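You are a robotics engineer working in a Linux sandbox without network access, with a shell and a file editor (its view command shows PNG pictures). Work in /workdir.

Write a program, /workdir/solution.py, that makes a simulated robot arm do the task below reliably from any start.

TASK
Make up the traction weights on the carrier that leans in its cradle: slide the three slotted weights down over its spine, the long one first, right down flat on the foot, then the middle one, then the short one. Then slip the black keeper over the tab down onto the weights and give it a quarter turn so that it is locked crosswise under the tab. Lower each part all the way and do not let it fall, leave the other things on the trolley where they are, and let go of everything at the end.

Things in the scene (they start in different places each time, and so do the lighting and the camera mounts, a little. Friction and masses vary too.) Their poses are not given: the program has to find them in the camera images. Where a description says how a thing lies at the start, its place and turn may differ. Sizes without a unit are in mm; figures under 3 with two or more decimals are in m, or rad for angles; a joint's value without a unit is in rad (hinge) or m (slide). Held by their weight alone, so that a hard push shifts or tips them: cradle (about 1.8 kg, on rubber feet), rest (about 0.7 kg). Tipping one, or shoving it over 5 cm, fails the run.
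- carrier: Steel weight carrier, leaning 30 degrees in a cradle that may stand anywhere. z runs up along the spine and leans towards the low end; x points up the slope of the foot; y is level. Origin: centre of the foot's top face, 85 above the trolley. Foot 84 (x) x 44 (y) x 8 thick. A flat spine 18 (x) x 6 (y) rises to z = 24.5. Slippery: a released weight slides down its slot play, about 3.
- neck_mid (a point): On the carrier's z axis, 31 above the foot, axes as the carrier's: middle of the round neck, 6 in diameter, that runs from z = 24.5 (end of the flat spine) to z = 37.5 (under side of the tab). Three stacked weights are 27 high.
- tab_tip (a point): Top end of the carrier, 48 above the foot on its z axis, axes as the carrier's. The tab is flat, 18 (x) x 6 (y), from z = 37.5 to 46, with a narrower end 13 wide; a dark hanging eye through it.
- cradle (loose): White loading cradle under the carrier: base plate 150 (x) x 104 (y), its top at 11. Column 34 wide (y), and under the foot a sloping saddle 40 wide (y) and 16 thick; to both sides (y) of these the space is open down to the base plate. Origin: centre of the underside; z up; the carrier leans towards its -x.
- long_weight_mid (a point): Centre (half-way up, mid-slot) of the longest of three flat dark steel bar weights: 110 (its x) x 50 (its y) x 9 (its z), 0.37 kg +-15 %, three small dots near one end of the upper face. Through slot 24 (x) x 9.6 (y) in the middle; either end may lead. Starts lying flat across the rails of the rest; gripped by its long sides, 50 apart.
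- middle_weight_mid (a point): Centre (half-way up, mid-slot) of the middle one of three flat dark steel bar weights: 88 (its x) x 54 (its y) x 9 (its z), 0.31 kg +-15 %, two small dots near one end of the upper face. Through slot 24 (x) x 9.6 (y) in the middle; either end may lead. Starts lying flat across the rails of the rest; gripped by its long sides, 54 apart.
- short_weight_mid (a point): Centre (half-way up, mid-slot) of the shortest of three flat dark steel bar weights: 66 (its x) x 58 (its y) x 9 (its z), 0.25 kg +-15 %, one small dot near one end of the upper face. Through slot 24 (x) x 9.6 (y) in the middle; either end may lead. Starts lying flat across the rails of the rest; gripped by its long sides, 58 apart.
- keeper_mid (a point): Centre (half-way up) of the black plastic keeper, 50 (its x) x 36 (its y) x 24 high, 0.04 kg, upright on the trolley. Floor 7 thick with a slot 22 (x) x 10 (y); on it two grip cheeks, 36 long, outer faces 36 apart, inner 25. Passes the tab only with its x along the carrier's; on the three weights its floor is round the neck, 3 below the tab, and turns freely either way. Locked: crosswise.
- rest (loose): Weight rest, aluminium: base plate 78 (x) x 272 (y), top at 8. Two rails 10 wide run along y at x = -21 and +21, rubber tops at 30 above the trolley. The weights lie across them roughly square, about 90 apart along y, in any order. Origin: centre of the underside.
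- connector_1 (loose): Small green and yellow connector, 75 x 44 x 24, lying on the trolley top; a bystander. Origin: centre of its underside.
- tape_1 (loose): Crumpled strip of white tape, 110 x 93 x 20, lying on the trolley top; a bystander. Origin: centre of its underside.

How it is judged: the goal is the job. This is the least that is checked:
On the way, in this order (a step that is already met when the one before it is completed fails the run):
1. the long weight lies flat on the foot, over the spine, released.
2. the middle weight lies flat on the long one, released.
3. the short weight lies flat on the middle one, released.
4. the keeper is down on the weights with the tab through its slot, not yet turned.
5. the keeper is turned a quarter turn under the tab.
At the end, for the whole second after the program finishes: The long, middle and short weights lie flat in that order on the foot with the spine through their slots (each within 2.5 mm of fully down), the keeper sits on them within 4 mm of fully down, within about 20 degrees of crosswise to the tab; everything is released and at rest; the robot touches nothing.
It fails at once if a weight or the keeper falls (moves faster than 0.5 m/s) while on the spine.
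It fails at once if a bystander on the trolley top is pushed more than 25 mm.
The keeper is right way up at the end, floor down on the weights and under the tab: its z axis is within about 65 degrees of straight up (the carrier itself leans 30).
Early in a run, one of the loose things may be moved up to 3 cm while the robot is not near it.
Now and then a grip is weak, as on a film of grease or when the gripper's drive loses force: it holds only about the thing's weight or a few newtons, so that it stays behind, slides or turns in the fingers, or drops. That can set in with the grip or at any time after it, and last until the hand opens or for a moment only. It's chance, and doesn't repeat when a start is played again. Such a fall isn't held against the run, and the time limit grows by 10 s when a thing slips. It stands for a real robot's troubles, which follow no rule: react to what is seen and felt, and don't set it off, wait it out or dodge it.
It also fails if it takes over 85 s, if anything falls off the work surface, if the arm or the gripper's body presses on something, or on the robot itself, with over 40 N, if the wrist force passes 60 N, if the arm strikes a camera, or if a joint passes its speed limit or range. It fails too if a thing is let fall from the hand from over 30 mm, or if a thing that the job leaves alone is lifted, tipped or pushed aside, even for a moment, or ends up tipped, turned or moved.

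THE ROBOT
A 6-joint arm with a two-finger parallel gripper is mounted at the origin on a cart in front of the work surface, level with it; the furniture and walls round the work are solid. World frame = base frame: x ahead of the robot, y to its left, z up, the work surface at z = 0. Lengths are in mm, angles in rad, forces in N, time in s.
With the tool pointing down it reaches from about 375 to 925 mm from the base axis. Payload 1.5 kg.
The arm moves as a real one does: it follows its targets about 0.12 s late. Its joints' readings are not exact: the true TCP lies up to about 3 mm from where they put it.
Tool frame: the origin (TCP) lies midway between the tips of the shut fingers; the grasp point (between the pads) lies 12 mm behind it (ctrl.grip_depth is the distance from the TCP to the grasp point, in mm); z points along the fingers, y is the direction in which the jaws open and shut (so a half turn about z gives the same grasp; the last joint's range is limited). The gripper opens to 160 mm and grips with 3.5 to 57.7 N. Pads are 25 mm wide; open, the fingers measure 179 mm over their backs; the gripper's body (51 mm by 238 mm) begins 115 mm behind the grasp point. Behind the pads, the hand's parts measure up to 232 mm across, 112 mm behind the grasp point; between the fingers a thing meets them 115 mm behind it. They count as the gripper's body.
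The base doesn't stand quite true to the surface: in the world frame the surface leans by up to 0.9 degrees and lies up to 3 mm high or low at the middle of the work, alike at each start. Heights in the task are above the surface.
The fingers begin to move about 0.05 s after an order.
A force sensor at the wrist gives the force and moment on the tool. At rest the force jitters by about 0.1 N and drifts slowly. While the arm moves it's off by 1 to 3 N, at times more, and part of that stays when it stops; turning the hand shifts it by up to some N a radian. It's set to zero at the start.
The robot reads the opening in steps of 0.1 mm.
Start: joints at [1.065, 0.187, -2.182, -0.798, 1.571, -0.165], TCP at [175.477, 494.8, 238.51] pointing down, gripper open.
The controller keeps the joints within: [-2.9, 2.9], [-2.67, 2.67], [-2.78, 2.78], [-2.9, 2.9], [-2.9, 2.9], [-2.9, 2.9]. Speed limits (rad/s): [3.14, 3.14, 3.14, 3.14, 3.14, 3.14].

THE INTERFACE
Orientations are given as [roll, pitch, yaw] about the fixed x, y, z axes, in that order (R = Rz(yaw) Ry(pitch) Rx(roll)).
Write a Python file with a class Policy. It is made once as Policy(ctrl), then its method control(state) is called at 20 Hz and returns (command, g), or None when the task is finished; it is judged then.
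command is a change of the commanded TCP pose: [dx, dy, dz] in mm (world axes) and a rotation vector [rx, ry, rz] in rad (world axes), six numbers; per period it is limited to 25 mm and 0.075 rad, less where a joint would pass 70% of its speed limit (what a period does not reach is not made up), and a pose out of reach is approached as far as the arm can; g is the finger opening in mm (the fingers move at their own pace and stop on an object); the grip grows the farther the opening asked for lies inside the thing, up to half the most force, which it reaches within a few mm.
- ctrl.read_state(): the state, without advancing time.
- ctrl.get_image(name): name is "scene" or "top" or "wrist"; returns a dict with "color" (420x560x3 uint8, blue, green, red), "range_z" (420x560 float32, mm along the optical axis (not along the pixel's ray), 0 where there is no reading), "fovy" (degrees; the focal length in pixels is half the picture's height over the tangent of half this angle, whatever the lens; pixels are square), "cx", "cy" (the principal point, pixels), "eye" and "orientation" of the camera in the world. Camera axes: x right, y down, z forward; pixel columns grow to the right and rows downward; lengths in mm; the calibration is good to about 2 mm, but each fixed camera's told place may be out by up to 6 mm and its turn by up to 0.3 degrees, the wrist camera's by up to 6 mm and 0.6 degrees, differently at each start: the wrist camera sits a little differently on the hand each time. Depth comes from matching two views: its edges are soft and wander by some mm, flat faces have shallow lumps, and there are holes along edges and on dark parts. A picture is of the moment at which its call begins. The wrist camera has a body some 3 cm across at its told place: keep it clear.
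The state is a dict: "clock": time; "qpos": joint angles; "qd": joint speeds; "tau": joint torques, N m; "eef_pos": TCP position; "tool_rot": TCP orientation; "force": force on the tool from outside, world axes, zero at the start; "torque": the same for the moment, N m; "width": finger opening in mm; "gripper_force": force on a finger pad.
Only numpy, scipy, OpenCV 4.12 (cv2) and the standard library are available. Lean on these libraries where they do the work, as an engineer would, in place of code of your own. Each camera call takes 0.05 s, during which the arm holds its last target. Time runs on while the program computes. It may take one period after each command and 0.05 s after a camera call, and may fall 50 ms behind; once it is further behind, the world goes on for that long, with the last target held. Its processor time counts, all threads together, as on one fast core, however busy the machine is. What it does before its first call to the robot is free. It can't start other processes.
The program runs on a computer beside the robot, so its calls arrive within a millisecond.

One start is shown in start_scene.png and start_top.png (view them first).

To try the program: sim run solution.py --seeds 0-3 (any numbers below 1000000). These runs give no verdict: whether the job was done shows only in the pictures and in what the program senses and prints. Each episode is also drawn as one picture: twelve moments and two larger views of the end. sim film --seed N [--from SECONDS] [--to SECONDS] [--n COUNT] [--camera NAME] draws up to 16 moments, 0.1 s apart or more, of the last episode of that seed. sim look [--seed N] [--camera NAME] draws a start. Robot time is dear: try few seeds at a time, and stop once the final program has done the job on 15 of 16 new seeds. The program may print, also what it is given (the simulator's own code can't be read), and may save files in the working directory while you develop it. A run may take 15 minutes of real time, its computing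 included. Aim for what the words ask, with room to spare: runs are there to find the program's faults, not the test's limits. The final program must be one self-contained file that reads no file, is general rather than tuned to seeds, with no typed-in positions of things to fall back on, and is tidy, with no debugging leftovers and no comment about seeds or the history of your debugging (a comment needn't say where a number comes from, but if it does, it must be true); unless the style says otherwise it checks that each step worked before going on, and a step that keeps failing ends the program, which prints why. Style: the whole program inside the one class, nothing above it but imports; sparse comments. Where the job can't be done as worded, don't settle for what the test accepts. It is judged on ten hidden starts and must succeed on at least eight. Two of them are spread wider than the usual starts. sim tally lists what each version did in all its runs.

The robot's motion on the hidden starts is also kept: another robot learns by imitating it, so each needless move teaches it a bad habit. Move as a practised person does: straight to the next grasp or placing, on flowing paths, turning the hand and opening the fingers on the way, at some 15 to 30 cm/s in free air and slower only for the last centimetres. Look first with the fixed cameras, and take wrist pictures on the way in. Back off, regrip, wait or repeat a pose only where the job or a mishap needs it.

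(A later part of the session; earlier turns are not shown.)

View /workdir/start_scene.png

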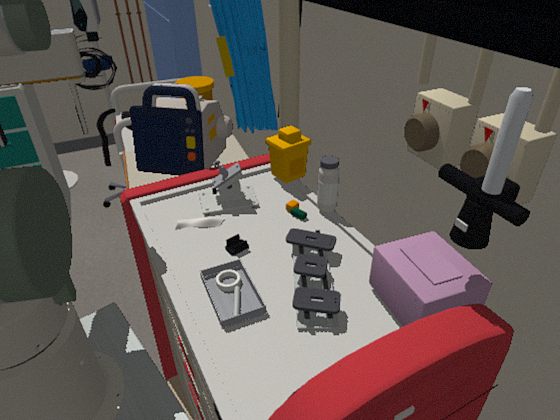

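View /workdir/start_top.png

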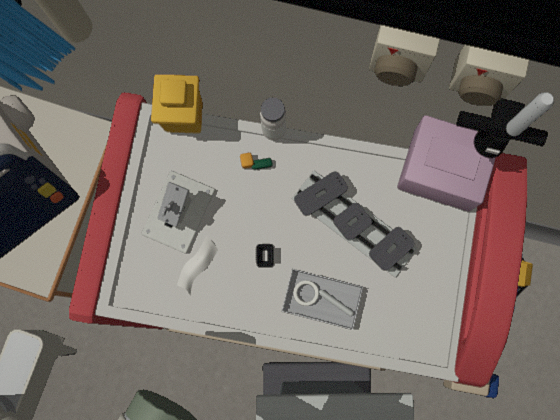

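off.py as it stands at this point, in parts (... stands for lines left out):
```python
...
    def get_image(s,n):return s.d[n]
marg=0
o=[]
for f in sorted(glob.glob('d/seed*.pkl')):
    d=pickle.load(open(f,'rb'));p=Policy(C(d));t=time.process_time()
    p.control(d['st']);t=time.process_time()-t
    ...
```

```bash
cd /workdir; python3 - <<'E'
s=open('solution.py').read()
def rep(a,b,new):
    global s
    i=s.index(a);j=s.index(b,i) if b else len(s);s=s[:i]+new+s[j:]
def sub(a,b):
    global s
    assert s.count(a)==1,a;s=s.replace(a,b)
sub('''        pts = self.cloud(v)
        scenery =''','''        # The calibrated wrist camera knows the trolley's height better than the one overhead.
        seen = self.cloud(self.lens)[::5]
        seen = seen[[cv2.pointPolygonTest(np.float32(self.trolley), xy, True) > 30 for xy in seen[:, :2].tolist()]]
        height = self.apply(np.linalg.inv(self.table), seen)[:, 2]
        rise = np.median(height[abs(height) < 15]) if (abs(height) < 15).sum() > 100 else 0
        self.table[2, 3] += rise
        pts = self.cloud(v) + (0, 0, rise)
        scenery =''')
sub("        self.mount, self.lens = np.linalg.solve(found.T, v.T), v\n","        self.mount, self.lens = np.linalg.solve(found.T, v.T), v\n        v.T = v.hand @ self.mount\n")
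sub('''(-8, 30) if part.is_keeper else (1.5, 25)''','''(-12, 35) if part.is_keeper else (-6, 25)''')
sub("self.fit(v, rough.T, part, sigma), key","self.fit(v, rough.T, part, sigma, (10, 7, 4, 2.5, 2)), key")
sub(" + level + 0.04 * abs(shift)\n"," + level + 0.04 * abs(shift)\n                cost += 0.3 * np.linalg.norm(self.gap(self.target, hand)[3:])\n")
rep("        self.opening = part.width - 12\n","        self.held = np.linalg.solve(self.hand, part.T)",'''        self.opening = part.width - 12
        yield
        if self.doubt > 50:
            found = self.search(self.look("top"), self.cradle, self.stack_solids(), (50, 138), 9, 44, range(-15, 16, 3))
            if found.score > 0.6:
                self.cradle = found.T
        yield from self.squeeze(part)
        if self.state["gripper_force"] < 12 and not self.dropped(part):
            print(f"The grip on the {part.name} is weak; gripping again.")
            yield from self.release(part)
            yield from self.squeeze(part)
''')
sub("    def release(self","""    def squeeze(self, part):
        self.opening = part.width - 12
        for _ in range(9):
            yield
            if self.state["gripper_force"] > 20:
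                break

    def release(self""")
sub('''        if abs(self.state["width"] - part.width) > 3:
            return "was missed"
        return None if self.state["gripper_force"] > 12 else "is gripped too weakly"
''','''        return "was missed" if abs(self.state["width"] - part.width) > 3 else None
''')
open('solution.py','w').write(s)
E
cat > t7.py <<'E'
exec(open('off.py').read().split('marg=0')[0])
for f in sorted(glob.glob('d/seed*.pkl')):
    d=pickle.load(open(f,'rb'));p=Policy(C(d));p.control(d['st']);print((p.table@[480,0,0,1])[2].round(1),(p.table@[520,250,0,1])[2].round(1),end=' | ')
E
python3 t7.py; cat solution.py | head -420
```

```bash
cd /workdir; sleep 25; tail -n +421 solution.py
```

```text
-3.7 -1.9 | -4.0 -1.1 | -5.3 -2.8 | -2.1 -1.3 | -4.0 -1.9 | -4.5 -2.4 | -3.5 -1.7 | -2.1 0.4 | -5.1 -2.1 | -2.6 -1.1 | -3.3 -1.4 | -3.9 -1.9 | -4.0 -2.1 | -3.3 -1.9 | -4.8 -2.4 | -4.1 -1.2 | -2.7 0.1 | -3.2 -1.1 | -5.0 -2.0 | -4.2 -2.1 | -3.8 -0.4 | -4.3 -2.1 | -4.7 -2.2 | -2.1 -1.6 | from itertools import product
from types import SimpleNamespace as Record

import cv2
import numpy as np
from scipy.optimize import least_squares
from scipy.spatial.transform import Rotation


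class Policy:
    """Stacks three slotted weights on the leaning carrier and locks them with the keeper.

    Poses are 4x4 matrices in mm. A part's frame lies in the middle of its underside.
    """

    DT, LAG = 0.05, 0.15
    CRUISE, ACCEL, SPIN, JOINT_SPEED = 270.0, 750.0, 1.2, 1.6
    TAB_TOP, HOVER = 48.0, 55.0
    FOLD_LIMIT = 0.055
    # Shapes of a transfer, plainest first: height of the arch, outward bow in mm, lateness of the hand's turn.
    ARCHES = sorted(product((1, 0.5, 1.6, 2.4), (0, 30, 70, 120), (1, 0.65, 1.6)),
                    key=lambda shape: abs(shape[0] - 1) + shape[1] / 70 + 0.3 * (shape[2] != 1))
    KEEPER = 3
    DROPPED, BLOCKED, UNSEEN, ASKEW = ("slipped out of the fingers", "met an obstacle", "was not seen where expected",
                                       "sits badly in the fingers")

    class Failure(Exception):
        pass

    def __init__(self, ctrl):
        cv2.setNumThreads(1)
        self.ctrl = ctrl
        self.flip = self.pose(rotvec=(np.pi, 0, 0))
        self.lean = self.pose((0, 0, 85), (0, -np.pi / 6, 0))
        self.parts = [self.weight("long weight", 110, 50, 0), self.weight("middle weight", 88, 54, 9),
                      self.weight("short weight", 66, 58, 18), self.keeper()]
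        self.foot = self.block(42, 22, -8, 0)
        self.tab = np.vstack([self.block(9, 3, 37.5, 46), self.block(6.5, 3, 46, 48)])
        # Commands are increments on the robot's home pose.
        self.sent = self.pose((175.477, 494.8, 238.51), (0, 0, 1.23)) @ self.flip
        self.target = self.sent.copy()
        self.velocity = np.zeros(3)
        self.opening = 160.0
        self.mount = self.held = None
        self.stacked, self.loaded = 0, False
        self.doubt = 100.0  # variance of the tab's place, mm^2
        self.job = self.run()

    def control(self, state):
        self.state = state
        self.hand = self.rpy_pose(state["eef_pos"], state["tool_rot"])
        try:
            next(self.job)
        except StopIteration:
            return None
        except self.Failure as why:
            print("Stopped:", why)
            return None
        step = self.gap(self.sent, self.target)
        step /= max(1, np.linalg.norm(step[:3]) / 24.5, np.linalg.norm(step[3:]) / 0.074)
        self.sent = self.shifted(self.sent, step)
        self.velocity = (self.velocity + step[:3] / self.DT) / 2
        return step, self.opening

    # ---- geometry ----

    @staticmethod
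    def pose(p=(0, 0, 0), rotvec=(0, 0, 0)):
        T = np.eye(4)
        T[:3, :3] = cv2.Rodrigues(np.array(rotvec, float))[0]
        T[:3, 3] = p
        return T

    def rpy_pose(self, p, rpy):
        return self.pose(p, Rotation.from_euler("xyz", rpy).as_rotvec())

    @staticmethod
    def gap(A, B):
        return np.r_[B[:3, 3] - A[:3, 3], Rotation.from_matrix(B[:3, :3] @ A[:3, :3].T).as_rotvec()]

    def shifted(self, T, step):
        S = self.pose(rotvec=step[3:]) @ T
        S[:3, 3] = T[:3, 3] + step[:3]
        return S

    @staticmethod
    def apply(T, pts):
        return pts @ T[:3, :3].T + T[:3, 3]

    @staticmethod
    def ease(u):
        u = np.clip(u, 0, 1)
        return u * u * (3 - 2 * u)

    @staticmethod
    def block(a, b, z0, z1, y=0, radius=0):
        arc = np.linspace(0, np.pi / 2, 4 if radius else 1)
        ring = np.vstack([np.c_[sx * (a - radius) + radius * np.cos(arc + k * np.pi / 2),
                                sy * (b - radius) + radius * np.sin(arc + k * np.pi / 2) + y]
                          for k, (sx, sy) in enumerate([(1, 1), (-1, 1), (-1, -1), (1, -1)])])
        return np.vstack([np.c_[ring, np.full(len(ring), z)] for z in (z0, z1)])

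    @staticmethod
    def patch(a, b, z, hole=(0, 0), step=4):
        """Points with normals on a level rectangle, leaving out its middle."""
        x, y = np.meshgrid(np.linspace(-a, a, int(2 * a / step) + 1), np.linspace(-b, b, int(2 * b / step) + 1))
        keep = (abs(x) >= hole[0]) | (abs(y) >= hole[1])
        return np.c_[x[keep], y[keep], np.tile([z, 0, 0, 1], (keep.sum(), 1))]

    def weight(self, name, length, width, seat):
        return Record(name=name, is_keeper=False, home=None, clutter=None, width=width, seat=seat, top=9, tips=0.8, darks=[0.72], noise=(0.7, 1.5),
                      solids=[self.block(length / 2, width / 2, 0, 9, radius=10)],
                      rims=np.split(self.block(12, 4.8, 0, 9), 2),
                      faces=self.patch(length / 2 - 6, width / 2 - 5, 9, hole=(15, 8)))

    def keeper(self):
        cheeks = [self.block(18, 2.75, 7, 24, y) for y in (-15.25, 15.25)]
        return Record(name="keeper", is_keeper=True, home=None, clutter=None, width=36, seat=27, top=7, tips=12.0, darks=[0.4, 0.56], noise=(0.7, 1.5),
                      solids=[self.block(25, 18, 0, 7, radius=8)] + cheeks,
                      rims=np.split(self.block(11, 5, 0, 7), 2),
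                      faces=np.vstack([self.patch(21, 7, 7, hole=(14, 99), step=2),
                                       self.patch(14, 15.25, 24, hole=(99, 15), step=2)]))

    def stack_solids(self):
        """The foot and the weights on it, in the cradle's frame."""
        slabs = [p.solids[0] + (-3, 0, p.seat) for p in self.parts[:min(self.stacked, self.KEEPER)]]
        return [self.apply(self.lean, s) for s in [self.foot] + slabs]

    def cradle_model(self):
        top = self.patch(26, 18, 9 * min(self.stacked, self.KEEPER), hole=(99, 9))
        top = np.c_[self.apply(self.lean, top[:, :3]), top[:, 3:] @ self.lean[:3, :3].T]
        loose = [self.tab] + [self.foot] * (self.stacked == 0)
        return Record(solids=[self.apply(self.lean, s) for s in loose] + [self.block(75, 52, 3, 11)], rims=[],
                      faces=np.vstack([top, self.patch(68, 45, 11, (58, 34), 8), self.patch(110, 90, 0, (90, 68), 14)]),
                      noise=(0, 1.0), layered=True)

    def hand_solids(self, width):
        return [self.block(13, 5, -125, 0, y) for y in (width / 2 + 5, -width / 2 - 5)] + [self.block(26, 119, -200, -124)]

    # ---- vision ----

    def look(self, camera="wrist"):
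        state = self.ctrl.read_state()
        im = self.ctrl.get_image(camera)
        z = im["range_z"] if camera == "wrist" else cv2.medianBlur(im["range_z"], 5)
        near = cv2.blur(z, (5, 5)) / np.maximum(cv2.blur(np.float32(z > 0), (5, 5)), 1e-3)
        v = Record(f=z.shape[0] / 2 / np.tan(np.radians(im["fovy"]) / 2), c=np.array([im["cx"], im["cy"]]),
                   T=self.rpy_pose(im["eye"], im["orientation"]), width=state["width"],
                   hand=self.rpy_pose(state["eef_pos"], state["tool_rot"]), z=np.where(z > 0, z, near),
                   grey=cv2.GaussianBlur(np.float32(cv2.max(cv2.max(im["color"][..., 0], im["color"][..., 1]),
                                                            im["color"][..., 2])), (3, 3), 0.6),
                   stride=2 if camera == "wrist" else 1, screens=[])
        if camera == "wrist" and self.mount is not None:
            v.T = v.hand @ self.mount
            v.screens = self.hulls(v, v.hand, self.hand_solids(v.width))
        return v

    @staticmethod
    def project(v, pts):
        return pts[:, :2] / np.maximum(pts[:, 2:], 20) * v.f + v.c

    @staticmethod
    def sample(img, uv):
        return cv2.remap(img, np.float32(uv).reshape(len(uv), -1, 2), None, cv2.INTER_LINEAR,
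                         borderMode=cv2.BORDER_REPLICATE)

    def hulls(self, v, T, solids):
        found, to_camera = [], np.linalg.solve(v.T, T)
        for solid in solids:
            pts = self.apply(to_camera, solid)
            uv = self.project(v, pts)
            i = cv2.convexHull(np.float32(uv), returnPoints=False)[:, 0]
            side = np.roll(uv[i], -1, 0) - uv[i]
            length = np.linalg.norm(side, axis=1) + 1e-9
            n = np.c_[side[:, 1], -side[:, 0]] / length[:, None]
            found.append(Record(pts=pts[i], uv=uv[i], n=n, d=(uv[i] * n).sum(1), length=length))
        return found

    @staticmethod
    def outside(hull, uv):
        return (uv @ hull.n.T - hull.d).max(1)

    def in_sight(self, v, uv, screens):
        seen = (uv > 6).all(1) & (uv < np.array(v.z.shape[::-1]) - 6).all(1)
        for hull in screens:
            seen &= self.outside(hull, uv) > 3
        return seen

    def outline(self, v, T, model, screens):
        """Camera-frame points on the model's visible silhouette, with image normals pointing off the material."""
        solids, rims = self.hulls(v, T, model.solids), self.hulls(v, T, model.rims)
        pts, normals = [], []
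        for k, hull in enumerate(solids + rims):
            count = np.minimum(hull.length / 3 + 0.3, 80).astype(int)
            i = np.repeat(np.arange(len(count)), count)
            t = (np.arange(len(i)) - (np.cumsum(count) - count)[i] + 1) / (count[i] + 1)
            p = hull.pts[i] + (np.roll(hull.pts, -1, 0) - hull.pts)[i] * t[:, None]
            uv = self.project(v, p)
            keep = self.in_sight(v, uv, screens)
            hole = k >= len(solids)
            for other in solids[:k] if hasattr(model, "layered") else solids[hole:]:
                if other is not hull:
                    keep &= self.outside(other, uv) > -0.2
            for other in rims if hole else ():
                keep &= self.outside(other, uv) < 0.01
            pts.append(p[keep])
            normals.append(hull.n[i][keep] * (-1 if hole else 1))
        return np.vstack(pts), np.vstack(normals)

    def edges(self, img, uv, n, reach, least):
        """Distance along each normal to the clearest rising edge, and whether there is one."""
        s = np.arange(-reach - 1.5, reach + 1.6, 0.5)
        line = self.sample(img, uv[:, None] + n[:, None] * s[:, None])
        rise, s = line[:, 4:] - line[:, :-4], s[2:-2]
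        score = rise / (line[:, 4:] + line[:, :-4] + 10) ** 1.5 / (1 + (s / reach) ** 2)
        r, i = np.arange(len(uv)), score[:, 1:-1].argmax(1) + 1
        for _ in range(3):
            i = np.clip(i + np.argmax([rise[r, i - 1], rise[r, i], rise[r, i + 1]], 0) - 1, 1, len(s) - 2)
        a, b, c = rise[r, i - 1], rise[r, i], rise[r, i + 1]
        return s[i] + 0.25 * (c - a) / np.maximum(2 * b - a - c, 1e-6), (b > least) & (b >= a) & (b >= c)

    def fit(self, v, start, model, sigma, reaches=(7, 4, 2.5, 2), screens=(), bias=0.25):
        """Robust pose fit to colour edges, depth edges and flat faces; sigma is the trust in the start pose."""
        screens, prior, T = v.screens + list(screens), np.diag(1 / np.square(sigma)), start
        for reach in reaches:
            C = np.linalg.solve(v.T, T)
            p, n = self.outline(v, T, model, screens)
            if len(p) < 12:
                return Record(T=start, score=0, count=0, error=9)
            uv = self.project(v, p)
            depth = self.sample(v.z, uv[:, None] + n[:, None] * np.array([[-2], [0], [2]]))
            clear = depth.min(1) > p[:, 2] - getattr(model, "slack", 25) - 2 * reach
            g = np.c_[n * v.f / p[:, 2:], -(n * (uv - v.c)).sum(1) / p[:, 2]]
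            rows, matched = [], np.zeros(len(p), bool)
            for img, least, noise in zip((v.grey, v.z), (8, 2), model.noise):
                if noise:
                    e, ok = self.edges(img, uv, n, reach, least)
                    ok &= clear
                    matched |= ok & (abs(e + bias) < 1.3)
                    rows.append((p[ok], g[ok], e[ok] + bias, np.full(ok.sum(), noise)))
            score = matched.sum() / max(clear.sum(), 1)
            if len(model.faces):
                q, m = self.apply(C, model.faces[:, :3]), model.faces[:, 3:] @ C[:3, :3].T
                uq = self.project(v, q)
                e = (self.sample(v.z, uq)[:, 0] / q[:, 2] - 1) * (q * m).sum(1)
                seen = self.in_sight(v, uq, screens) & (e < 25)
                score = min(score, (abs(e[seen]) < 2).sum() / max(seen.sum(), 1))
                ok = seen & (abs(e) < 2 * reach)
                rows.append((q[ok], m[ok], e[ok], np.full(ok.sum(), 1.2)))
            p, g, e, noise = (np.concatenate(column) for column in zip(*rows))
            p, g = (p - C[:3, 3]) @ C[:3, :3], g @ C[:3, :3]
            J = np.c_[g, np.cross(p, g)]
            drift, step = self.gap(np.eye(4), np.linalg.solve(start, T)), np.zeros(6)
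            for scale in (reach, reach / 2, reach / 3, reach / 3):
                Jw = J.T / noise ** 2 / (1 + ((e - J @ step) / scale) ** 2) ** 1.5
                step = np.linalg.solve(Jw @ J + prior, Jw @ e - prior @ drift)
            T = T @ self.pose(step[:3], step[3:])
        return Record(T=T, score=score, count=matched.sum(), error=np.median(np.r_[abs(e), 9]), cov=np.linalg.inv(Jw @ J + prior))

    def calibrate(self, v):
        """Finds where the wrist camera really sits, from the outlines of the black pads."""
        half = v.width / 2
        faces = [(x, s * half, z, 0, -s, 0) for s in (-1, 1) for x in (-6, 0, 6) for z in range(-60, -8, 5)]
        pads = Record(solids=[self.block(11.3, 1.2, -68.2, -1.5, s * (half + 1.37)) for s in (-1, 1)], rims=[],
                      faces=np.array(faces), noise=(0.5, 0), slack=999)
        found = max((self.fit(v, v.hand @ self.pose((x, 0, z)), pads, [9, 9, 9, 0.005, 0.005, 0.005], (12, 7, 4, 3, 2, 2), bias=0)
                     for x in (-3, 3) for z in (-8, -4, 0, 4)), key=lambda f: f.score - f.error)
        if found.score < 0.6:
            raise self.Failure("the wrist camera does not show the finger pads where they should be")
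        self.mount, self.lens = np.linalg.solve(found.T, v.T), v
        v.T = v.hand @ self.mount

    def cloud(self, v):
        if not hasattr(v, "points"):
            keep = np.uint8(v.z > 0)
            for hull in v.screens:
                cv2.fillConvexPoly(keep, np.int32(hull.uv), 0)
            y, x = np.nonzero(cv2.erode(keep, np.ones((3, 3)))[::v.stride, ::v.stride])
            y, x = y * v.stride, x * v.stride
            z = v.z[y, x]
            v.points = self.apply(v.T, np.c_[(x - v.c[0]) / v.f * z, (y - v.c[1]) / v.f * z, z])
            v.shade = v.grey[y, x] / np.percentile(v.grey[y, x][abs(v.points[:, 2]) < 15][::7], 75) \
                if (abs(v.points[:, 2]) < 15).any() else v.grey[y, x] / 200
        return v.points

    def surface(self, v):
        """Frame on the trolley top under the world's origin, and the trolley's outline."""
        pts = self.cloud(v)[::5]
        reach = np.hypot(pts[:, 0], pts[:, 1])
        pts = pts[(abs(pts[:, 2]) < 20) & (reach > 280) & (reach < 950)]
        A, flat = np.c_[pts[:, :2], np.ones(len(pts))], np.ones(len(pts), bool)
        for limit in (10, 6, 4, 4):
            plane = np.linalg.lstsq(A[flat], pts[flat, 2], rcond=None)[0]
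            flat = abs(A @ plane - pts[:, 2]) < limit
        cells = np.zeros((200, 200), np.uint8)
        height = pts[:, 2] - A @ plane
        i = np.int32(pts[abs(height) < 8, :2] / 10 + 100)
        cells[i[:, 1], i[:, 0]] = 1
        cells = cv2.morphologyEx(cv2.dilate(cells, np.ones((3, 3))), cv2.MORPH_OPEN, np.ones((5, 5)))
        rim = max(cv2.findContours(cells, cv2.RETR_EXTERNAL, cv2.CHAIN_APPROX_SIMPLE)[0], key=cv2.contourArea)
        return self.pose((0, 0, plane[2]), (plane[1], -plane[0], 0)), (cv2.convexHull(rim)[:, 0] - 99.5) * 10

    def search(self, v, frame, solids, band, dark, span, turns, cell=2, region=None):
        """Best match of the solids' footprint, in plan view, to what lies within a band of heights."""
        q = self.apply(np.linalg.inv(frame), self.cloud(v))
        radius, play = 72 // cell, int(span / cell)
        half = radius + play
        keep = (abs(q[:, 0]) < cell * half) & (abs(q[:, 1]) < cell * half) & (q[:, 2] < 170) & (q[:, 2] > -20)
        q, shade, size = q[keep], v.shade[keep], 2 * half + 1
        i = np.int32(np.round(q[:, :2] / cell)) + half
        votes = np.where((q[:, 2] > band[0]) & (q[:, 2] < band[1]) & (shade < dark), 1, -1)
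        total, count = (np.float32(np.bincount(i[:, 1] * size + i[:, 0], w, size * size)).reshape(size, size) for w in (votes, None))
        plan = np.where(count > 0, total / np.maximum(count, 1), np.sign(cv2.blur(total, (3, 3))))
        allowed = np.full((2 * play + 1,) * 2, region is None, np.uint8)
        if region is not None:
            corners = self.apply(np.linalg.inv(frame), np.c_[region, np.zeros(len(region))])[:, :2]
            cv2.fillConvexPoly(allowed, np.int32(corners / cell + play), 1)
        best = (-1, 0, (0, 0))
        for turn in np.radians(turns):
            shape = np.zeros((4 * (2 * radius + 1),) * 2, np.uint8)
            for s in solids:
                xy = 4 * (self.apply(self.pose(rotvec=(0, 0, turn)), s)[:, :2] / cell + radius) + 1.5
                cv2.fillConvexPoly(shape, cv2.convexHull(np.int32(np.round(xy))), 255)
            shape = np.float32(cv2.resize(shape, None, fx=0.25, fy=0.25, interpolation=cv2.INTER_AREA)) / 255
            stencil = 2 * shape - cv2.dilate(shape, np.ones((16 // cell + 1,) * 2))
            _, top, _, at = cv2.minMaxLoc(cv2.matchTemplate(plan, stencil, cv2.TM_CCORR), allowed)
            best = max(best, (top / abs(stencil).sum(), turn, at))
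        score, turn, at = best
        return Record(T=frame @ self.pose((*cell * (np.array(at) - play), 0), (0, 0, turn)), score=score)

    def search_trolley(self, v, table, solids, band, darks, turns=range(0, 180, 12)):
        low, high = self.trolley.min(0), self.trolley.max(0)
        frame, found = table @ self.pose((*(low + high) / 2, 0)), []
        for dark in darks:
            rough = self.search(v, frame, solids, band, dark, (high - low).max() / 2, turns, 4, self.trolley)
            found.append(self.search(v, rough.T, solids, band, dark, 8, range(-9, 10, 3)))
        return max(found, key=lambda f: f.score)

    def ignore(self, v, T, half, top=np.inf):
        q = self.apply(np.linalg.inv(T), self.cloud(v))
        v.shade[(abs(q[:, 0]) < half[0]) & (abs(q[:, 1]) < half[1]) & (q[:, 2] < top)] = np.inf

    def survey(self):
        v = self.look("top")
        self.table, self.trolley = self.surface(v)
        # The calibrated wrist camera knows the trolley's height better than the one overhead.
        seen = self.cloud(self.lens)[::5]
        seen = seen[[cv2.pointPolygonTest(np.float32(self.trolley), xy, True) > 30 for xy in seen[:, :2].tolist()]]
        height = self.apply(np.linalg.inv(self.table), seen)[:, 2]
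        rise = np.median(height[abs(height) < 15]) if (abs(height) < 15).sum() > 100 else 0
        self.table[2, 3] += rise
        pts = self.cloud(v) + (0, 0, rise)
        scenery = pts[::24][np.linalg.norm(pts[::24, :2] - self.hand[:2, 3], axis=1) > 200]
        near = (pts[:, :2] > self.trolley.min(0) - 30).all(1) & (pts[:, :2] < self.trolley.max(0) + 30).all(1) & (pts[:, 2] > -30)
        v.points, v.shade = pts[near], v.shade[near]

        found = self.search_trolley(v, self.table, self.stack_solids(), (50, 138), [9])
        if found.score < 0.4:
            raise self.Failure("cannot find the carrier")
        q = self.apply(np.linalg.inv(found.T), v.points)
        q = q[(abs(q[:, 0]) < 36) & (abs(q[:, 1]) < 20) & (q[:, 2] > 50)]
        backwards = np.polyfit(q[:, 0], q[:, 2], 1)[0] < 0
        self.cradle = found.T @ self.pose((4, 0, 0), (0, 0, np.pi)) if backwards else found.T
        self.ignore(v, self.cradle, (60, 35))
        self.tall = scenery[(np.hypot(scenery[:, 0], scenery[:, 1]) > 400) & (scenery[:, 2] > 60) & (scenery[:, 2] < 450)
                            & (np.linalg.norm(scenery[:, :2] - self.cradle[:2, 3], axis=1) > 70)]

        turns = range(0, 180, 12)
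        for part in self.parts:
            found = self.search_trolley(v, self.table, part.solids, (-8, 30) if part.is_keeper else (18, 50), part.darks,
                                        range(0, 180, 12) if part.is_keeper else turns)
            if found.score < 0.4:
                raise self.Failure(f"cannot find the {part.name}")
            part.T = found.T @ self.pose((0, 0, 0 if part.is_keeper else 30))
            self.ignore(v, part.T, part.solids[0].max(0) + 3)
            # The weights lie roughly parallel, which tells the nearly square one's length from its width.
            turns = np.degrees(np.arctan2(part.T[1, 0], part.T[0, 0])) + np.arange(-36, 37, 12)

    @property
    def carrier(self):
        return self.cradle @ self.lean

    def track_cradle(self, v, part=None):
        if part is not None:
            v = Record(**{**vars(v), "screens": v.screens + self.hulls(v, v.hand @ self.held, part.solids)})
        model, sigma = self.cradle_model(), [8, 8, 4, 0.01, 0.01, 0.1]
        found = self.fit(v, self.cradle, model, sigma, (5, 3, 2, 2))
        if found.score < 0.75:
            rough = self.search(v, self.cradle, self.stack_solids(), (48, 140), 9, 44, range(-18, 19, 6))
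            found = max(found, self.fit(v, rough.T, model, sigma), key=lambda f: f.score)
        if found.score < 0.65 or found.count < 35:
            return False
        tip = self.lean @ self.pose((0, 0, self.TAB_TOP))
        lever = np.c_[np.eye(3), np.cross(np.eye(3), tip[:3, 3]).T]
        spread = np.trace(lever @ found.cov @ lever.T) + (np.linalg.norm(v.hand[:3, 3] - (self.cradle @ tip)[:3, 3]) / 140) ** 4
        step = self.gap(self.cradle @ tip, found.T @ tip)
        if np.linalg.norm(step[:3]) > 1.6 + 1.5 * np.sqrt(spread):
            self.doubt = 100.0
        gain = self.doubt / (self.doubt + spread)
        self.doubt *= 1 - gain
        self.cradle = self.shifted(self.cradle @ tip, gain * step) @ np.linalg.inv(tip)
        return True

    def track_part(self, v, part):
        sigma = [8, 8, 6, 0.05, 0.05, 0.2]
        found = self.fit(v, part.T, part, sigma)
        if found.score < 0.8:
            band = (-12, 35) if part.is_keeper else (-6, 25)
            rough = max((self.search(v, part.T, part.solids, band, dark, 44, range(-30, 31, 6)) for dark in part.darks),
                        key=lambda f: f.score)
            found = max(found, self.fit(v, rough.T, part, sigma, (10, 7, 4, 2.5, 2)), key=lambda f: f.score)
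        if found.score > 0.6 and found.count > 30:
            part.T = found.T
            return True
        return False

    def track_held(self, v, part):
        sigma, screens = [6, 2, 6, 0.05, 0.3, 0.03], self.hulls(v, self.carrier, [self.tab])
        if np.linalg.solve(self.carrier, v.hand @ self.held)[2, 3] > self.TAB_TOP - 12 or not self.on_axis(self.hand):
            screens = []
```

```text
        found = self.fit(v, v.hand @ self.held, part, sigma, (5, 3, 2), screens)
        for pitch in np.radians([0, 12, -12, 25, -25, 40, -40, 60, -60]):
            if found.score > 0.75:
                break
            guess = v.hand @ self.held @ self.pose((0, 0, -3), (0, pitch, 0))
            found = max(found, self.fit(v, guess, part, sigma, (14, 9, 5, 3, 2), screens), key=lambda f: f.score)
        held = np.linalg.solve(v.hand, found.T)
        if found.score > 0.6 and (abs(held[:3, 3]) < (45, 5, 28)).all():
            self.held = held

    def seated(self, v, part, turn=0):
        """Whether the picture shows the part right down on the stack."""
        seat = self.carrier @ self.pose((-2, 0, part.seat), (0, 0, turn))
        found = self.fit(v, seat, part, [4, 3, 4, 0.1, 0.1, 0.2], screens=self.hulls(v, self.carrier, [self.tab]))
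        off = self.gap(np.eye(4), np.linalg.solve(seat, found.T))
        return found.score > 0.55 and abs(off[2]) < 2.2 and np.hypot(*off[3:5]) < 0.08 and abs(off[5]) < 0.25

    def on_spine(self, v, part):
        """Looks for the part anywhere along the spine."""
        screens = self.hulls(v, self.carrier, [self.tab])
        found = max((self.fit(v, self.carrier @ self.pose((-2, 0, h), (0, 0, turn)), part, [4, 4, 6, 0.2, 0.2, 0.3],
                              (10, 6, 3, 2), screens)
                     for h in np.arange(part.seat, self.TAB_TOP + 4, 7)
                     for turn in ((0, 0.5, -0.5, 1, -1, 1.57) if part.is_keeper and h < 30 else (0,))),
                    key=lambda f: f.score)
        if found.score > 0.7 and found.count > 40:
            part.T = found.T
            return True
        return False

    def candidates(self, v, part):
        """Where a fallen part may lie, level or leaning on something; likeliest first."""
        pts, found = self.cloud(v), []
        if (abs(pts[:, 2]) < 12).sum() < 3000:
            return found
        table = self.surface(v)[0]
        for other in self.parts[self.stacked + 1:]:
            self.ignore(v, other.T, other.solids[0].max(0) + 3, other.top + 3)
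        for band in ((-8, 32), (25, 65)) if part.is_keeper else ((4, 24), (11, 45), (33, 70)):
            rough = self.search_trolley(v, table, part.solids, band, part.darks)
            q = self.apply(np.linalg.inv(rough.T), pts)
            q = q[(abs(q[:, :2]) < (part.solids[0].max(0)[0] - 5, 9 if part.is_keeper else 20)).all(1)
                  & (v.shade < part.darks[-1]) & (q[:, 2] < 75)]
            if rough.score > 0.25 and len(q) > 30:
                a, b, c = least_squares(lambda k: q[:, :2] @ k[:2] + k[2] - q[:, 2], (0, 0, np.median(q[:, 2])), loss="cauchy").x
                rough.T = rough.T @ self.pose((0, 0, c), np.arctan((b, -a, 0))) @ self.pose((0, 0, -part.top))
                found.append(rough)
        return [f.T for f in sorted(found, key=lambda f: -f.score)]

    def on_trolley(self, v, part):
        fits = []
        for guess in self.candidates(v, part):
            band = (-8, 30) if part.is_keeper else (part.top - 3, part.top + 3)
            for turns in (range(-40, 50, 10), range(50, 140, 10)):
                rough = self.search(v, guess, part.solids, band, part.darks[-1], 24, turns)
                fits.append(self.fit(v, rough.T, part, [12, 12, 6, 0.2, 0.2, 0.4], (10, 7, 4, 2.5, 2)))
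        found = max((f for f in fits if f.score > 0.7 and f.count > 40), key=lambda f: f.score, default=None)
        if found:
            part.T = found.T
        return bool(found)

    def in_view(self, pts, part=None):
        """Whether the wrist camera would now see most of these points past the hand and its load."""
        v = Record(**{**vars(self.lens), "T": self.hand @ self.mount})
        screens = self.hulls(v, self.hand, self.hand_solids(self.state["width"]))
        if part is not None:
            screens += self.hulls(v, self.hand @ self.held, part.solids)
        return self.in_sight(v, self.project(v, self.apply(np.linalg.inv(v.T), pts)), screens).mean() > 0.7

    # ---- motion ----

    def on_axis(self, T):
        x, y, z = np.linalg.solve(self.carrier, T)[:3, 3]
        return np.hypot(x, y) < 25 and -5 < z < 80

    @staticmethod
    def joints(p, R):
        """The arm's joint angles, in its working posture, for arrays of TCP positions and rotations."""
        upper, fore, axis = 420.47, 333.94, R[:, :, 2]
        wrist = p - 275.17 * axis
        base = np.arctan2(wrist[:, 1], wrist[:, 0]) - np.arcsin(86.33 / np.hypot(wrist[:, 0], wrist[:, 1]))
        out, side = np.c_[np.cos(base), np.sin(base), 0 * base], np.c_[-np.sin(base), np.cos(base), 0 * base]
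        link = np.cross(axis, side)
        link /= np.linalg.norm(link, axis=1)[:, None]
        r, z = ((wrist - 206.47 * link) * out).sum(1), (wrist - 206.47 * link)[:, 2] - 339.56
        elbow = np.arccos(np.clip((r * r + z * z - upper ** 2 - fore ** 2) / (2 * upper * fore), -1, 1))
        slope = np.arctan2(r, z) + np.arctan2(upper * np.sin(elbow), fore + upper * np.cos(elbow))
        return np.c_[base, slope - elbow, -elbow, np.arctan2((link * out).sum(1), link[:, 2]) - slope,
                     np.arccos(-(axis * side).sum(1)), np.arctan2(-(link * R[:, :, 1]).sum(1), (link * R[:, :, 0]).sum(1))]

    def fold(self, p, R):
        """How far the elbow or the wrist would be bent past an angle that keeps the arm clear of itself."""
        return (abs(self.joints(p, R)) - (2.7, 2.4, 2.68, 2.78, 2.7, 2.7)).max(1)

    def strain(self, *poses):
        poses = np.array(poses)
        return max(0, self.fold(poses[:, :3, 3], poses[:, :3, :3]).max())

    def obstacles(self):
        tops = [self.patch(42, 22, 0, step=14)] + [self.patch(*p.solids[0].max(0)[:2] + 2, p.seat + p.top, step=14)
                                                   for p in self.parts[:self.stacked]]
        return np.vstack([self.apply(self.carrier, np.vstack([np.vstack(tops)[:, :3], self.tab])), self.tall])

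    def clearance(self, p, R, pts, width, part=None):
        """Least distance, for each pose, from the hand and its load to the given points."""
        pts = pts[np.linalg.norm(pts[:, None] - p[::4], axis=2).min(1) < 300]
        solids = self.hand_solids(width)
        solids.append(self.block(20, 20, -220, -180) + self.mount[:3, 3] * (1, 1, 0))
        local = (pts - p[:, None]) @ R
        boxes = [(solid, local) for solid in solids]
        if part is not None:
            boxes.append((part.solids[0], self.apply(np.linalg.inv(self.held), local)))
        apart = [np.maximum(box.min(0) - q, q - box.max(0)).max(2).min(1, initial=99) for box, q in boxes]
        return np.min(apart, 0)

    def route(self, goal, leave, arrive, part=None, sweep=None, end_speed=0):
        """A flowing path: straight out along `leave`, an arch, and in against `arrive`, level from `sweep` if given."""
        start, u = self.target, np.linspace(0, 1, 41)[:, None]
        w = np.linspace(0, 1, 13)[:, None]
        tail = goal[:3, 3] + ((1 - w) * arrive if sweep is None else (1 - w ** 2) * arrive + (1 - w) ** 2 * sweep)
        a, b = start[:3, 3] + leave, tail[0]
        up, back = (d / max(np.linalg.norm(d), 1e-6) for d in (leave, arrive if sweep is None else sweep))
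        turn, span = self.gap(start, goal)[3:], np.linalg.norm(b - a)
        outward = (a + b) * (1, 1, 0) / np.hypot(*(a + b)[:2])
        options = []
        for rise, bow, timing in self.ARCHES:
            k = rise * min(0.3 * span, 60)
            arch = (1 - u) ** 3 * a + 3 * u * (1 - u) ** 2 * (a + k * up) + 3 * u * u * (1 - u) * (b + k * back) + u ** 3 * b
            arch += bow * min(1, span / 300) * outward * np.sin(np.pi * u) ** 2
            share = (self.ease(u ** timing) + self.ease(u ** timing / 0.9)) / 2
            R = Rotation.from_rotvec(share * turn).as_matrix() @ start[:3, :3]
            fold = self.fold(arch, R)
            cost = 500 * max(0, fold.max() - max(0.01, fold[0], fold[-1]) - 0.01)
            if not options or cost < min(option[0] for option in options):
                room = self.clearance(arch[::2], R[::2], self.obstacles(), 76 if part is None else part.width, part)
                cost += max(0, min(16, room[0] - 1, room[-1] - 1) - room.min()) ** 2
                options.append((cost, arch, share))
            if cost == 0:
                break
        _, arch, share = min(options, key=lambda option: option[0])
        p = np.vstack([start[:3, 3] + w[:-1] * leave, arch, tail[1:]])
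        return self.timed(p, np.r_[np.zeros(12), share[:, 0], np.ones(12)], turn, 150 if part is None else 70, end_speed)

    def line(self, goal, speed=150):
        step, u = self.gap(self.target, goal), np.linspace(0, 1, 30)
        return self.timed(self.target[:3, 3] + u[:, None] * step[:3], u, step[3:], speed, 0)

    def timed(self, p, share, turn, start_speed, end_speed):
        """Times a path within the limits on speed, turning rate and acceleration; slow near both ends."""
        travel, angle = np.linalg.norm(np.diff(p, axis=0), axis=1), np.diff(share) * np.linalg.norm(turn)
        ds = np.maximum(np.hypot(travel, 120 * angle), 1e-6)
        s = np.r_[0, np.cumsum(ds)]
        heading = np.diff(p, axis=0) / ds[:, None]
        bend = np.linalg.norm(np.diff(heading, axis=0), axis=1) / np.maximum((ds[1:] + ds[:-1]) / 2, 1)
        q = self.joints(p, Rotation.from_rotvec(share[:, None] * turn).as_matrix() @ self.target[:3, :3])
        swing = abs(np.diff(np.unwrap(q, axis=0), axis=0)).max(1)
        speed = ds / np.max([travel / self.CRUISE, angle / self.SPIN, swing / self.JOINT_SPEED, 1e-9 + 0 * ds], 0)
        speed = np.r_[0, np.minimum(np.minimum(speed[1:], speed[:-1]), np.sqrt(1.5 * self.ACCEL / (bend + 1e-9))), end_speed]
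        speed = np.minimum(speed, np.minimum(start_speed + 4 * s, 35 + 3.5 * (s[-1] - s)))
        for order in (range(len(ds)), range(len(ds) - 1, -1, -1)):
            for i in order:
                speed[i + 1] = min(speed[i + 1], np.sqrt(speed[i] ** 2 + 2 * self.ACCEL * ds[i]))
                speed[i] = min(speed[i], np.sqrt(speed[i + 1] ** 2 + 2 * self.ACCEL * ds[i]))
        time = np.r_[0, np.cumsum(2 * ds / np.maximum(speed[1:] + speed[:-1], 1e-3))]
        left = travel.sum() - np.r_[0, np.cumsum(travel)]
        return Record(start=self.target, time=time, track=np.c_[p - p[0], share[:, None] * turn, share, left])

    def follow(self, path, goal=None, watch=None, part=None, opening=None):
        """Runs along a path, bending it towards the newest goal. Returns what went wrong, if anything.

        watch.observe gets a wrist picture at each of watch.marks (mm before the end); the first mark waits for
        watch.ready, and the arm stops short by watch.hold.
        """
        end = self.shifted(path.start, path.track[-1, :6])
        t, t_arm, pace, pictures = 0.0, 0.0, 1.0, 0
        wanted, eased, offset = np.zeros((3, 6))
        calm = self.state["force"].copy()
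        while t < path.time[-1] or np.linalg.norm((wanted - offset)[:3]) > 0.5:
            force = self.state["force"]
            if part is not None and self.dropped(part):
                return self.DROPPED
            if np.linalg.norm(force - calm) > 14 and np.linalg.norm(force) > np.linalg.norm(calm) + 10:
                return self.BLOCKED
            calm += 0.1 * (force - calm)
            left, arm_left = np.interp((t, t_arm), path.time, path.track[:, 7])
            due = sum(mark > arm_left for mark in watch.marks) if watch else 0
            if due > 1 or due and (pictures or watch.ready()):
                watch.marks, pictures = watch.marks[due:], pictures + 1
                trouble = watch.observe(self.look())
                if trouble:
                    return trouble
            if goal is not None:
                wanted = self.gap(end, goal())
            eased = eased + 0.4 * (wanted - eased)
            offset = offset + 0.5 * (eased - offset)
            behind = np.linalg.norm((wanted - offset) * (1, 1, 1, 50, 50, 50))
            stop = behind > 2 and left < 25 + 2 * behind or watch is not None and left < watch.hold
            pace += 0.5 * ((not stop) - pace)
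            t += pace * self.DT
            t_arm += (t - t_arm) * self.DT / (self.LAG + self.DT)
            now = np.array([np.interp(t, path.time, column) for column in path.track.T])
            self.target = self.shifted(self.shifted(path.start, now[:6]), offset * min(1, 2 * now[6]))
            if opening is not None and now[6] > 0.02:
                self.opening = opening
            yield
        return None

    def steer(self, goal, mm=3.5, rad=0.02):
        step = self.gap(self.target, goal)
        self.target = self.shifted(self.target, step / max(1, np.linalg.norm(step[:3]) / mm, np.linalg.norm(step[3:]) / rad))

    def wait(self, seconds):
        for _ in range(round(seconds / self.DT)):
            yield

    def brake(self):
        velocity = self.velocity
        for share in (0.75, 0.5, 0.25) if np.linalg.norm(velocity) > 60 else ():
            self.target = self.shifted(self.target, np.r_[share * velocity * self.DT, 0, 0, 0])
            yield

    def back_off(self, distance):
        self.target = self.hand.copy()
        yield
        yield
        yield from self.follow(self.line(self.target @ self.pose((0, 0, -distance))))

    def squeeze(self, part):
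        self.opening = part.width - 12
        for _ in range(9):
            yield
            if self.state["gripper_force"] > 20:
                break

    def release(self, part):
        self.opening, self.loaded = part.width + 18, False
        for _ in range(10):
            yield
            if self.state["width"] > part.width + 7:
                break

    def dropped(self, part):
        return self.state["width"] < part.width - 3.5

    def way_out(self):
        """The straight first leg of a move: off the spine, or up from where the fingers are."""
        if self.on_axis(self.hand):
            return self.carrier[:3, 2] * max(6, self.HOVER - np.linalg.solve(self.carrier, self.target)[2, 3])
        return np.array([0, 0, np.clip(self.table[2, 3] + 55 - self.target[2, 3], 0, 30)])

    # ---- the job ----

    def grip_pose(self, part, pitch=0, roll=0, shift=0):
        rise = part.tips + 12.5 * abs(np.sin(pitch)) - part.width / 2 * abs(np.sin(roll))
        return self.pose(rotvec=(roll, 0, 0)) @ self.pose((shift - 8 * np.sin(pitch), 0, rise), (0, pitch, 0)) @ self.flip

    def viewpoint(self, part):
        """Where, beside the tab on the side the part comes from, the camera sees the tab past the load."""
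        return np.array([-4, np.copysign(62, np.linalg.solve(self.carrier, part.T)[1, 3]), self.HOVER + 12])

    def strain_at_carrier(self, part, grip):
        side = self.viewpoint(part)
        poses = [self.carrier @ self.pose(p) @ grip for p in ((0, 0, part.seat), (0, 0, self.HOVER + 6), side * (1, 0.5, 1), side)]
        strain = self.strain(*poses[:2]) + max(0, self.strain(poses[2]) - 0.02)
        if self.doubt > 50:
< truncated lines 266-268 >
...ose in poses)) - self.FOLD_LIMIT)
        return strain

    def choose_grip(self, part):
        """Picks the end that leads, and departs from a square, central grip only as far as reach and room ask."""
        options, obstacles, fallen = [], self.obstacles(), part.clutter is not None
        for pitch in np.radians((-12, 0, 8, 16) if fallen else (0, 4, 8, 12, 16, 20)):
            base = 2 * abs(pitch) + 40 * self.strain_at_carrier(part, self.grip_pose(part, pitch)) * (0.2 if fallen else 1)
            for half, level, shift in product((0, np.pi), range(1 + fallen), (0, -10, 10)[:1 + 2 * fallen]):
                T = part.T @ self.pose(rotvec=(0, 0, half))
                grip = self.grip_pose(part, pitch, -level * np.arcsin(T[2, 1]), shift)
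                hand = T @ grip
                at = hand[None, :3, 3], hand[None, :3, :3]
                cost = base + np.arccos(np.clip(T[:2, 0] @ self.cradle[:2, 0], -1, 1)) + level + 0.04 * abs(shift)
                cost += 0.3 * np.linalg.norm(self.gap(self.target, hand)[3:])
                cost += 40 * max(0, self.strain(hand, hand @ self.pose((0, 0, -30))) - 0.03)
                cost += 0.3 * max(0, 6 - self.clearance(*at, obstacles, part.width + 17)[0])
                if fallen:
                    cost += 0.6 * max(0, -self.clearance(*at, part.clutter, part.width + 12)[0])
                options.append((cost, T, grip))
        _, part.T, grip = min(options, key=lambda option: option[0])
        return grip

    def fetch(self, part):
        """Goes to the part and closes on it. Returns what went wrong, if anything."""
        if self.on_axis(part.T):
            grip = self.grip_pose(part)
            part.T = min((part.T, part.T @ self.pose(rotvec=(0, 0, np.pi))), key=lambda T: -T[:3, 0] @ self.hand[:3, 0])
        else:
            grip = self.choose_grip(part)
        path = self.route(part.T @ grip, self.way_out(), 30 * part.T[:3, 2])

        def observe(v):
            if self.track_part(v, part):
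                watch.hold = 0
            return self.UNSEEN if watch.hold and not watch.marks else None

        watch = Record(marks=[135, 55], hold=50, observe=observe, ready=lambda: self.in_view(self.apply(part.T, part.faces[:, :3])))
        trouble = yield from self.follow(path, lambda: part.T @ grip, watch, opening=part.width + (17 if part.clutter is None else 12))
        if trouble:
            return trouble
        for tick in range(14):
            if np.linalg.norm(self.hand[:3, 3] - self.target[:3, 3]) < 2:
                break
            if tick == 7 and np.linalg.norm(self.state["force"]) < 6:
                # A step the controller cut short is never made up, so the tally of steps may be off.
                self.sent = self.hand.copy()
            yield
        self.opening = part.width - 12
        yield
        if self.doubt > 50:
            found = self.search(self.look("top"), self.cradle, self.stack_solids(), (50, 138), 9, 44, range(-15, 16, 3))
            if found.score > 0.6:
                self.cradle = found.T
        yield from self.squeeze(part)
        if self.state["gripper_force"] < 12 and not self.dropped(part):
            print(f"The grip on the {part.name} is weak; gripping again.")
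            yield from self.release(part)
            yield from self.squeeze(part)
        self.held = np.linalg.solve(self.hand, part.T)
        if part.home is None:
            part.home = part.T
        return "was missed" if abs(self.state["width"] - part.width) > 3 else None

    def hand_for(self, x, y, height, turn=0):
        return self.carrier @ self.pose((x, y, height), (0, 0, turn)) @ np.linalg.inv(self.held)

    def askew(self):
        pitch, roll = np.degrees(np.arcsin(abs(self.held[:2, 2])))
        return pitch > 30 or roll > 7 or self.strain(self.hand_for(0, 0, self.HOVER + 3)) > self.FOLD_LIMIT

    def carry(self, part):
        """Brings the part over the tab; an unconfirmed carrier is passed at close range for a picture."""
        unsure, axis = self.doubt > 50, self.carrier[:3, 2]
        sweep = self.carrier[:3, :2] @ self.viewpoint(part)[:2] if unsure else None
        path = self.route(self.hand_for(0, 0, self.HOVER), self.way_out(), (12 if unsure else 5) * axis, part, sweep, 30)
        self.doubt += 0.05

        def observe(v):
            self.track_held(v, part)
            seen = watch.marks and self.track_cradle(v, part)
            if unsure and len(watch.marks) == 1 and not seen:
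                return self.UNSEEN
            return self.ASKEW if self.askew() else None

        watch = Record(marks=[175, 74, 14] if unsure else [140, 14], hold=0, observe=observe,
                       ready=lambda: self.in_view(self.apply(self.carrier, self.tab), part))
        trouble = yield from self.follow(path, lambda: self.hand_for(0, 0, self.HOVER), watch, part)
        if trouble not in (self.UNSEEN, self.BLOCKED):
            return trouble
        yield from self.back_off(20) if trouble == self.BLOCKED else self.brake()
        return (yield from self.look_aside(part))

    def lower(self, part, aim):
        """Slides the part down the spine until it lands, yielding to side forces."""
        aim, trim, speed, weak = np.array(aim, float), np.zeros(2), 30.0, 0
        height = np.linalg.solve(self.carrier, self.target @ self.held)[2, 3]
        calm = self.state["force"].copy()
        for tick in range(160):
            at = np.linalg.solve(self.carrier, self.hand @ self.held)[:3, 3]
            force = (self.state["force"] - calm) @ self.carrier[:3, :3]
            if self.dropped(part) or force[2] > 5 or at[2] < part.seat - 2:
                break
            weak = 3 if self.state["gripper_force"] < 15 else max(0, weak - 1)
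            if weak and tick % 2:
                self.track_held(self.look(), part)
                if self.askew():
                    break
                height = np.linalg.solve(self.carrier, self.target @ self.held)[2, 3]
            if at[2] > self.TAB_TOP + 1:
                calm += 0.4 * (self.state["force"] - calm)
            else:
                aim += np.clip(0.04 * (force[:2] - np.clip(force[:2], -2.5, 2.5)), -0.3, 0.3)
            astray = np.linalg.norm(aim - at[:2])
            if astray < 1.5 or speed == 0:
                trim += 0.1 * (aim - at[:2])
            # Slow where the slot meets the tab and the shoulder of the spine, and at the seat.
            wanted = min(np.interp(height, (21, 22, 26, 31, 40, 44, 50, 55), (40, 20, 20, 50, 50, 17, 17, 30)),
                         max(9, 8 + 4 * (height - part.seat)))
            if astray > 0.9 and self.TAB_TOP < at[2] and height < self.TAB_TOP + 2:
                wanted = 0
            speed = min(wanted, speed + 12)
            height -= speed * self.DT
            self.steer(self.hand_for(*(aim + trim), height))
            yield
        lead = np.linalg.solve(self.carrier, self.hand)[2, 3] - np.linalg.solve(self.carrier, self.target)[2, 3]
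        self.target = self.shifted(self.target, np.r_[(lead + 0.3) * self.carrier[:3, 2], 0, 0, 0])
        yield

    def look_aside(self, part):
        """Steps aside so that the load no longer hides the tab, looks, and comes back over it."""
        here = np.linalg.solve(self.carrier, self.hand)[1, 3]
        for side in (-75, 75) if here < -20 else (75, -75):
            aside = self.hand_for(0, side, self.HOVER + 14)
            if self.strain(aside) > self.FOLD_LIMIT - 0.01:
                continue
            if (yield from self.follow(self.route(aside, self.way_out(), np.zeros(3), part), part=part)) == self.DROPPED:
                return self.DROPPED
            yield from self.wait(0.15)
            self.doubt += 2
            v = self.look()
            self.track_held(v, part)
            if self.track_cradle(v, part):
                if self.askew():
                    return self.ASKEW
                back = self.route(self.hand_for(0, 0, self.HOVER), np.zeros(3), 10 * self.carrier[:3, 2], part)
                return (yield from self.follow(back, part=part))
        return "found no carrier to go on"

    def thread(self, part):
        """Lowers the part onto the stack, feeling for the slot if it catches."""
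        aims = [(0, 0), (0, 0), (0, 1.5), (0, -1.5), (2.5, 0), (-2.5, 0), (0, 0)]
        for attempt, aim in enumerate(aims[:-1]):
            yield from self.lower(part, aim)
            v = self.look()
            if self.dropped(part):
                return self.DROPPED
            self.track_held(v, part)
            height = np.linalg.solve(self.carrier, v.hand @ self.held)[2, 3]
            if height < part.seat + 2:
                return None
            if self.askew():
                return self.ASKEW
            print(f"The {part.name} stopped {height - part.seat:.0f} mm above its seat; trying again.")
            if height < 30:
                self.doubt += 1
                self.track_cradle(v)
            if attempt == 0 and height > self.TAB_TOP - 5:
                trouble = yield from self.look_aside(part)
            else:
                trouble = yield from self.follow(self.line(self.hand_for(*aims[attempt + 1], height + 5), 40), part=part)
            if trouble:
                return trouble
        return "keeps catching on the carrier"

    def lock(self, part):
        """Turns the keeper crosswise, whichever way is easier on the arm."""
        at = np.linalg.solve(self.carrier, self.target @ self.held)
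        first = np.arctan2(at[1, 0], at[0, 0])
        last = min((np.pi / 2, -np.pi / 2), key=lambda turn: 5 * abs(turn - first) - 0.5 * turn * self.state["qpos"][5]
                   + 40 * self.strain(self.hand_for(0, 0, at[2, 3] + 25, turn)))
        for u in np.linspace(0, 1, 8 + int(18 * abs(last - first)))[1:]:
            if self.dropped(part):
                return
            self.steer(self.hand_for(at[0, 3] * (1 - u) - 0.8 * u, at[1, 3] * (1 - u), part.seat + 0.8,
                                     first + (last - first) * self.ease(u)), 1.5, min(0.074, 0.015 + 0.5 * u))
            yield
        yield from self.wait(0.15)

    def place(self, part):
        """One try at the whole step. Returns what went wrong, if anything."""
        trouble = yield from self.fetch(part)
        if not trouble and not self.on_axis(part.T):
            self.loaded = True
            trouble = self.ASKEW if self.askew() else (yield from self.carry(part))
        if not trouble and not (part.is_keeper and np.linalg.solve(self.carrier, self.hand @ self.held)[2, 3] < part.seat + 2):
            self.loaded = True
            trouble = yield from self.thread(part)
        if trouble:
            return trouble
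        if part.is_keeper:
            yield from self.lock(part)
        yield from self.release(part)
        return None if self.confirm(part, self.look()) else "is not seated"

    def put_back(self, part):
        """Sets the part down where it was picked up, as level as the hand can hold it."""
        home = min((part.home, part.home @ self.pose(rotvec=(0, 0, np.pi))), key=lambda T: -T[:3, 0] @ self.hand[:3, 0])
        slant = np.arctan2(-self.held[0, 2], -self.held[2, 2])
        pts = np.vstack([self.apply(self.held, np.vstack(part.solids)), self.block(13, part.width / 2, 0, 0)])
        for limit in np.radians([40, 25, 10, 0]):
            turned = self.pose(rotvec=(0, np.clip(slant, -limit, limit), 0)) @ self.flip
            centre = (turned @ self.held)[:2, 3]
            goal = home @ self.pose((*-centre, 4 - self.apply(turned, pts)[:, 2].min())) @ turned
            if self.strain(goal, goal @ self.pose((0, 0, -25))) < 0.03:
                break
        part.T = home
        leave = self.way_out() + 10 * self.carrier[:3, 2] * self.on_axis(self.hand)
        if (yield from self.follow(self.route(goal, leave, 25 * part.home[:3, 2], part), part=part)):
            return
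        yield from self.wait(0.1)
        calm = self.state["force"].copy()
        for _ in range(60):
            if (self.state["force"] - calm)[2] > 3 or self.dropped(part) or self.target[2, 3] < part.home[2, 3] - 1:
                break
            self.target = self.shifted(self.target, np.r_[-0.6 * part.home[:3, 2], 0, 0, 0])
            yield
        self.target = self.hand.copy()

    def confirm(self, part, v):
        if not self.seated(v, part, np.pi / 2 * part.is_keeper):
            return False
        self.stacked += 1
        if not part.is_keeper:
            self.doubt += 1
            self.track_cradle(v)
        return True

    def recover(self, part, trouble):
        """Frees the hand after a mishap and finds the part again. True if it turns out to be in its place."""
        spots = [self.hand[:2, 3] - 0.1 * self.velocity[:2]]
        yield from self.back_off(25) if trouble == self.BLOCKED else self.brake()
        if self.loaded and not self.dropped(part):
            yield from self.put_back(part)
        yield from self.release(part)
        yield from self.wait(0.2)
        for attempt in range(5):
            v = self.look()
            if np.linalg.norm(self.hand[:2, 3] - self.carrier[:2, 3]) < 110:
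                if self.confirm(part, v):
                    return True
                if self.on_spine(v, part):
                    return False
            if self.track_part(v, part) or self.on_trolley(v, part):
                pts = self.cloud(v)[::2]
                q = self.apply(np.linalg.inv(part.T), pts)
                part.clutter = pts[(abs(q[:, :2]) < 60).all(1) & (abs(q[:, 1]) > part.width / 2 + 4)]
                return False
            if attempt == 1:
                spots = [T[:2, 3] for camera in ("top", "scene") for T in self.candidates(self.look(camera), part)[:1]]
                spots.append((self.carrier[:2, 3] + (part.T if part.home is None else part.home)[:2, 3]) / 2)
            if not spots:
                break
            spot = spots.pop(0)
            bearing, reach = np.arctan2(spot[1], spot[0]), max(np.hypot(*spot) - 45, 410)
            above = self.pose(rotvec=(0, 0, bearing)) @ self.pose((reach, 0, 175)) @ self.flip
            yield from self.follow(self.route(above, self.way_out(), np.zeros(3)), opening=130)
            yield from self.wait(0.15)
        raise self.Failure(f"cannot find the {part.name} lying right way up on the trolley")

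    def run(self):
        self.calibrate(self.look())
        self.survey()
        for part in self.parts:
            for _ in range(5):
                trouble = yield from self.place(part)
                if not trouble:
                    break
                print(f"The {part.name} {trouble}.")
                if (yield from self.recover(part, trouble)):
                    break
            else:
                raise self.Failure(f"the {part.name} could not be placed in five tries")
        yield from self.follow(self.line(self.shifted(self.target, np.r_[40 * self.carrier[:3, 2], 0, 0, 0])))
```

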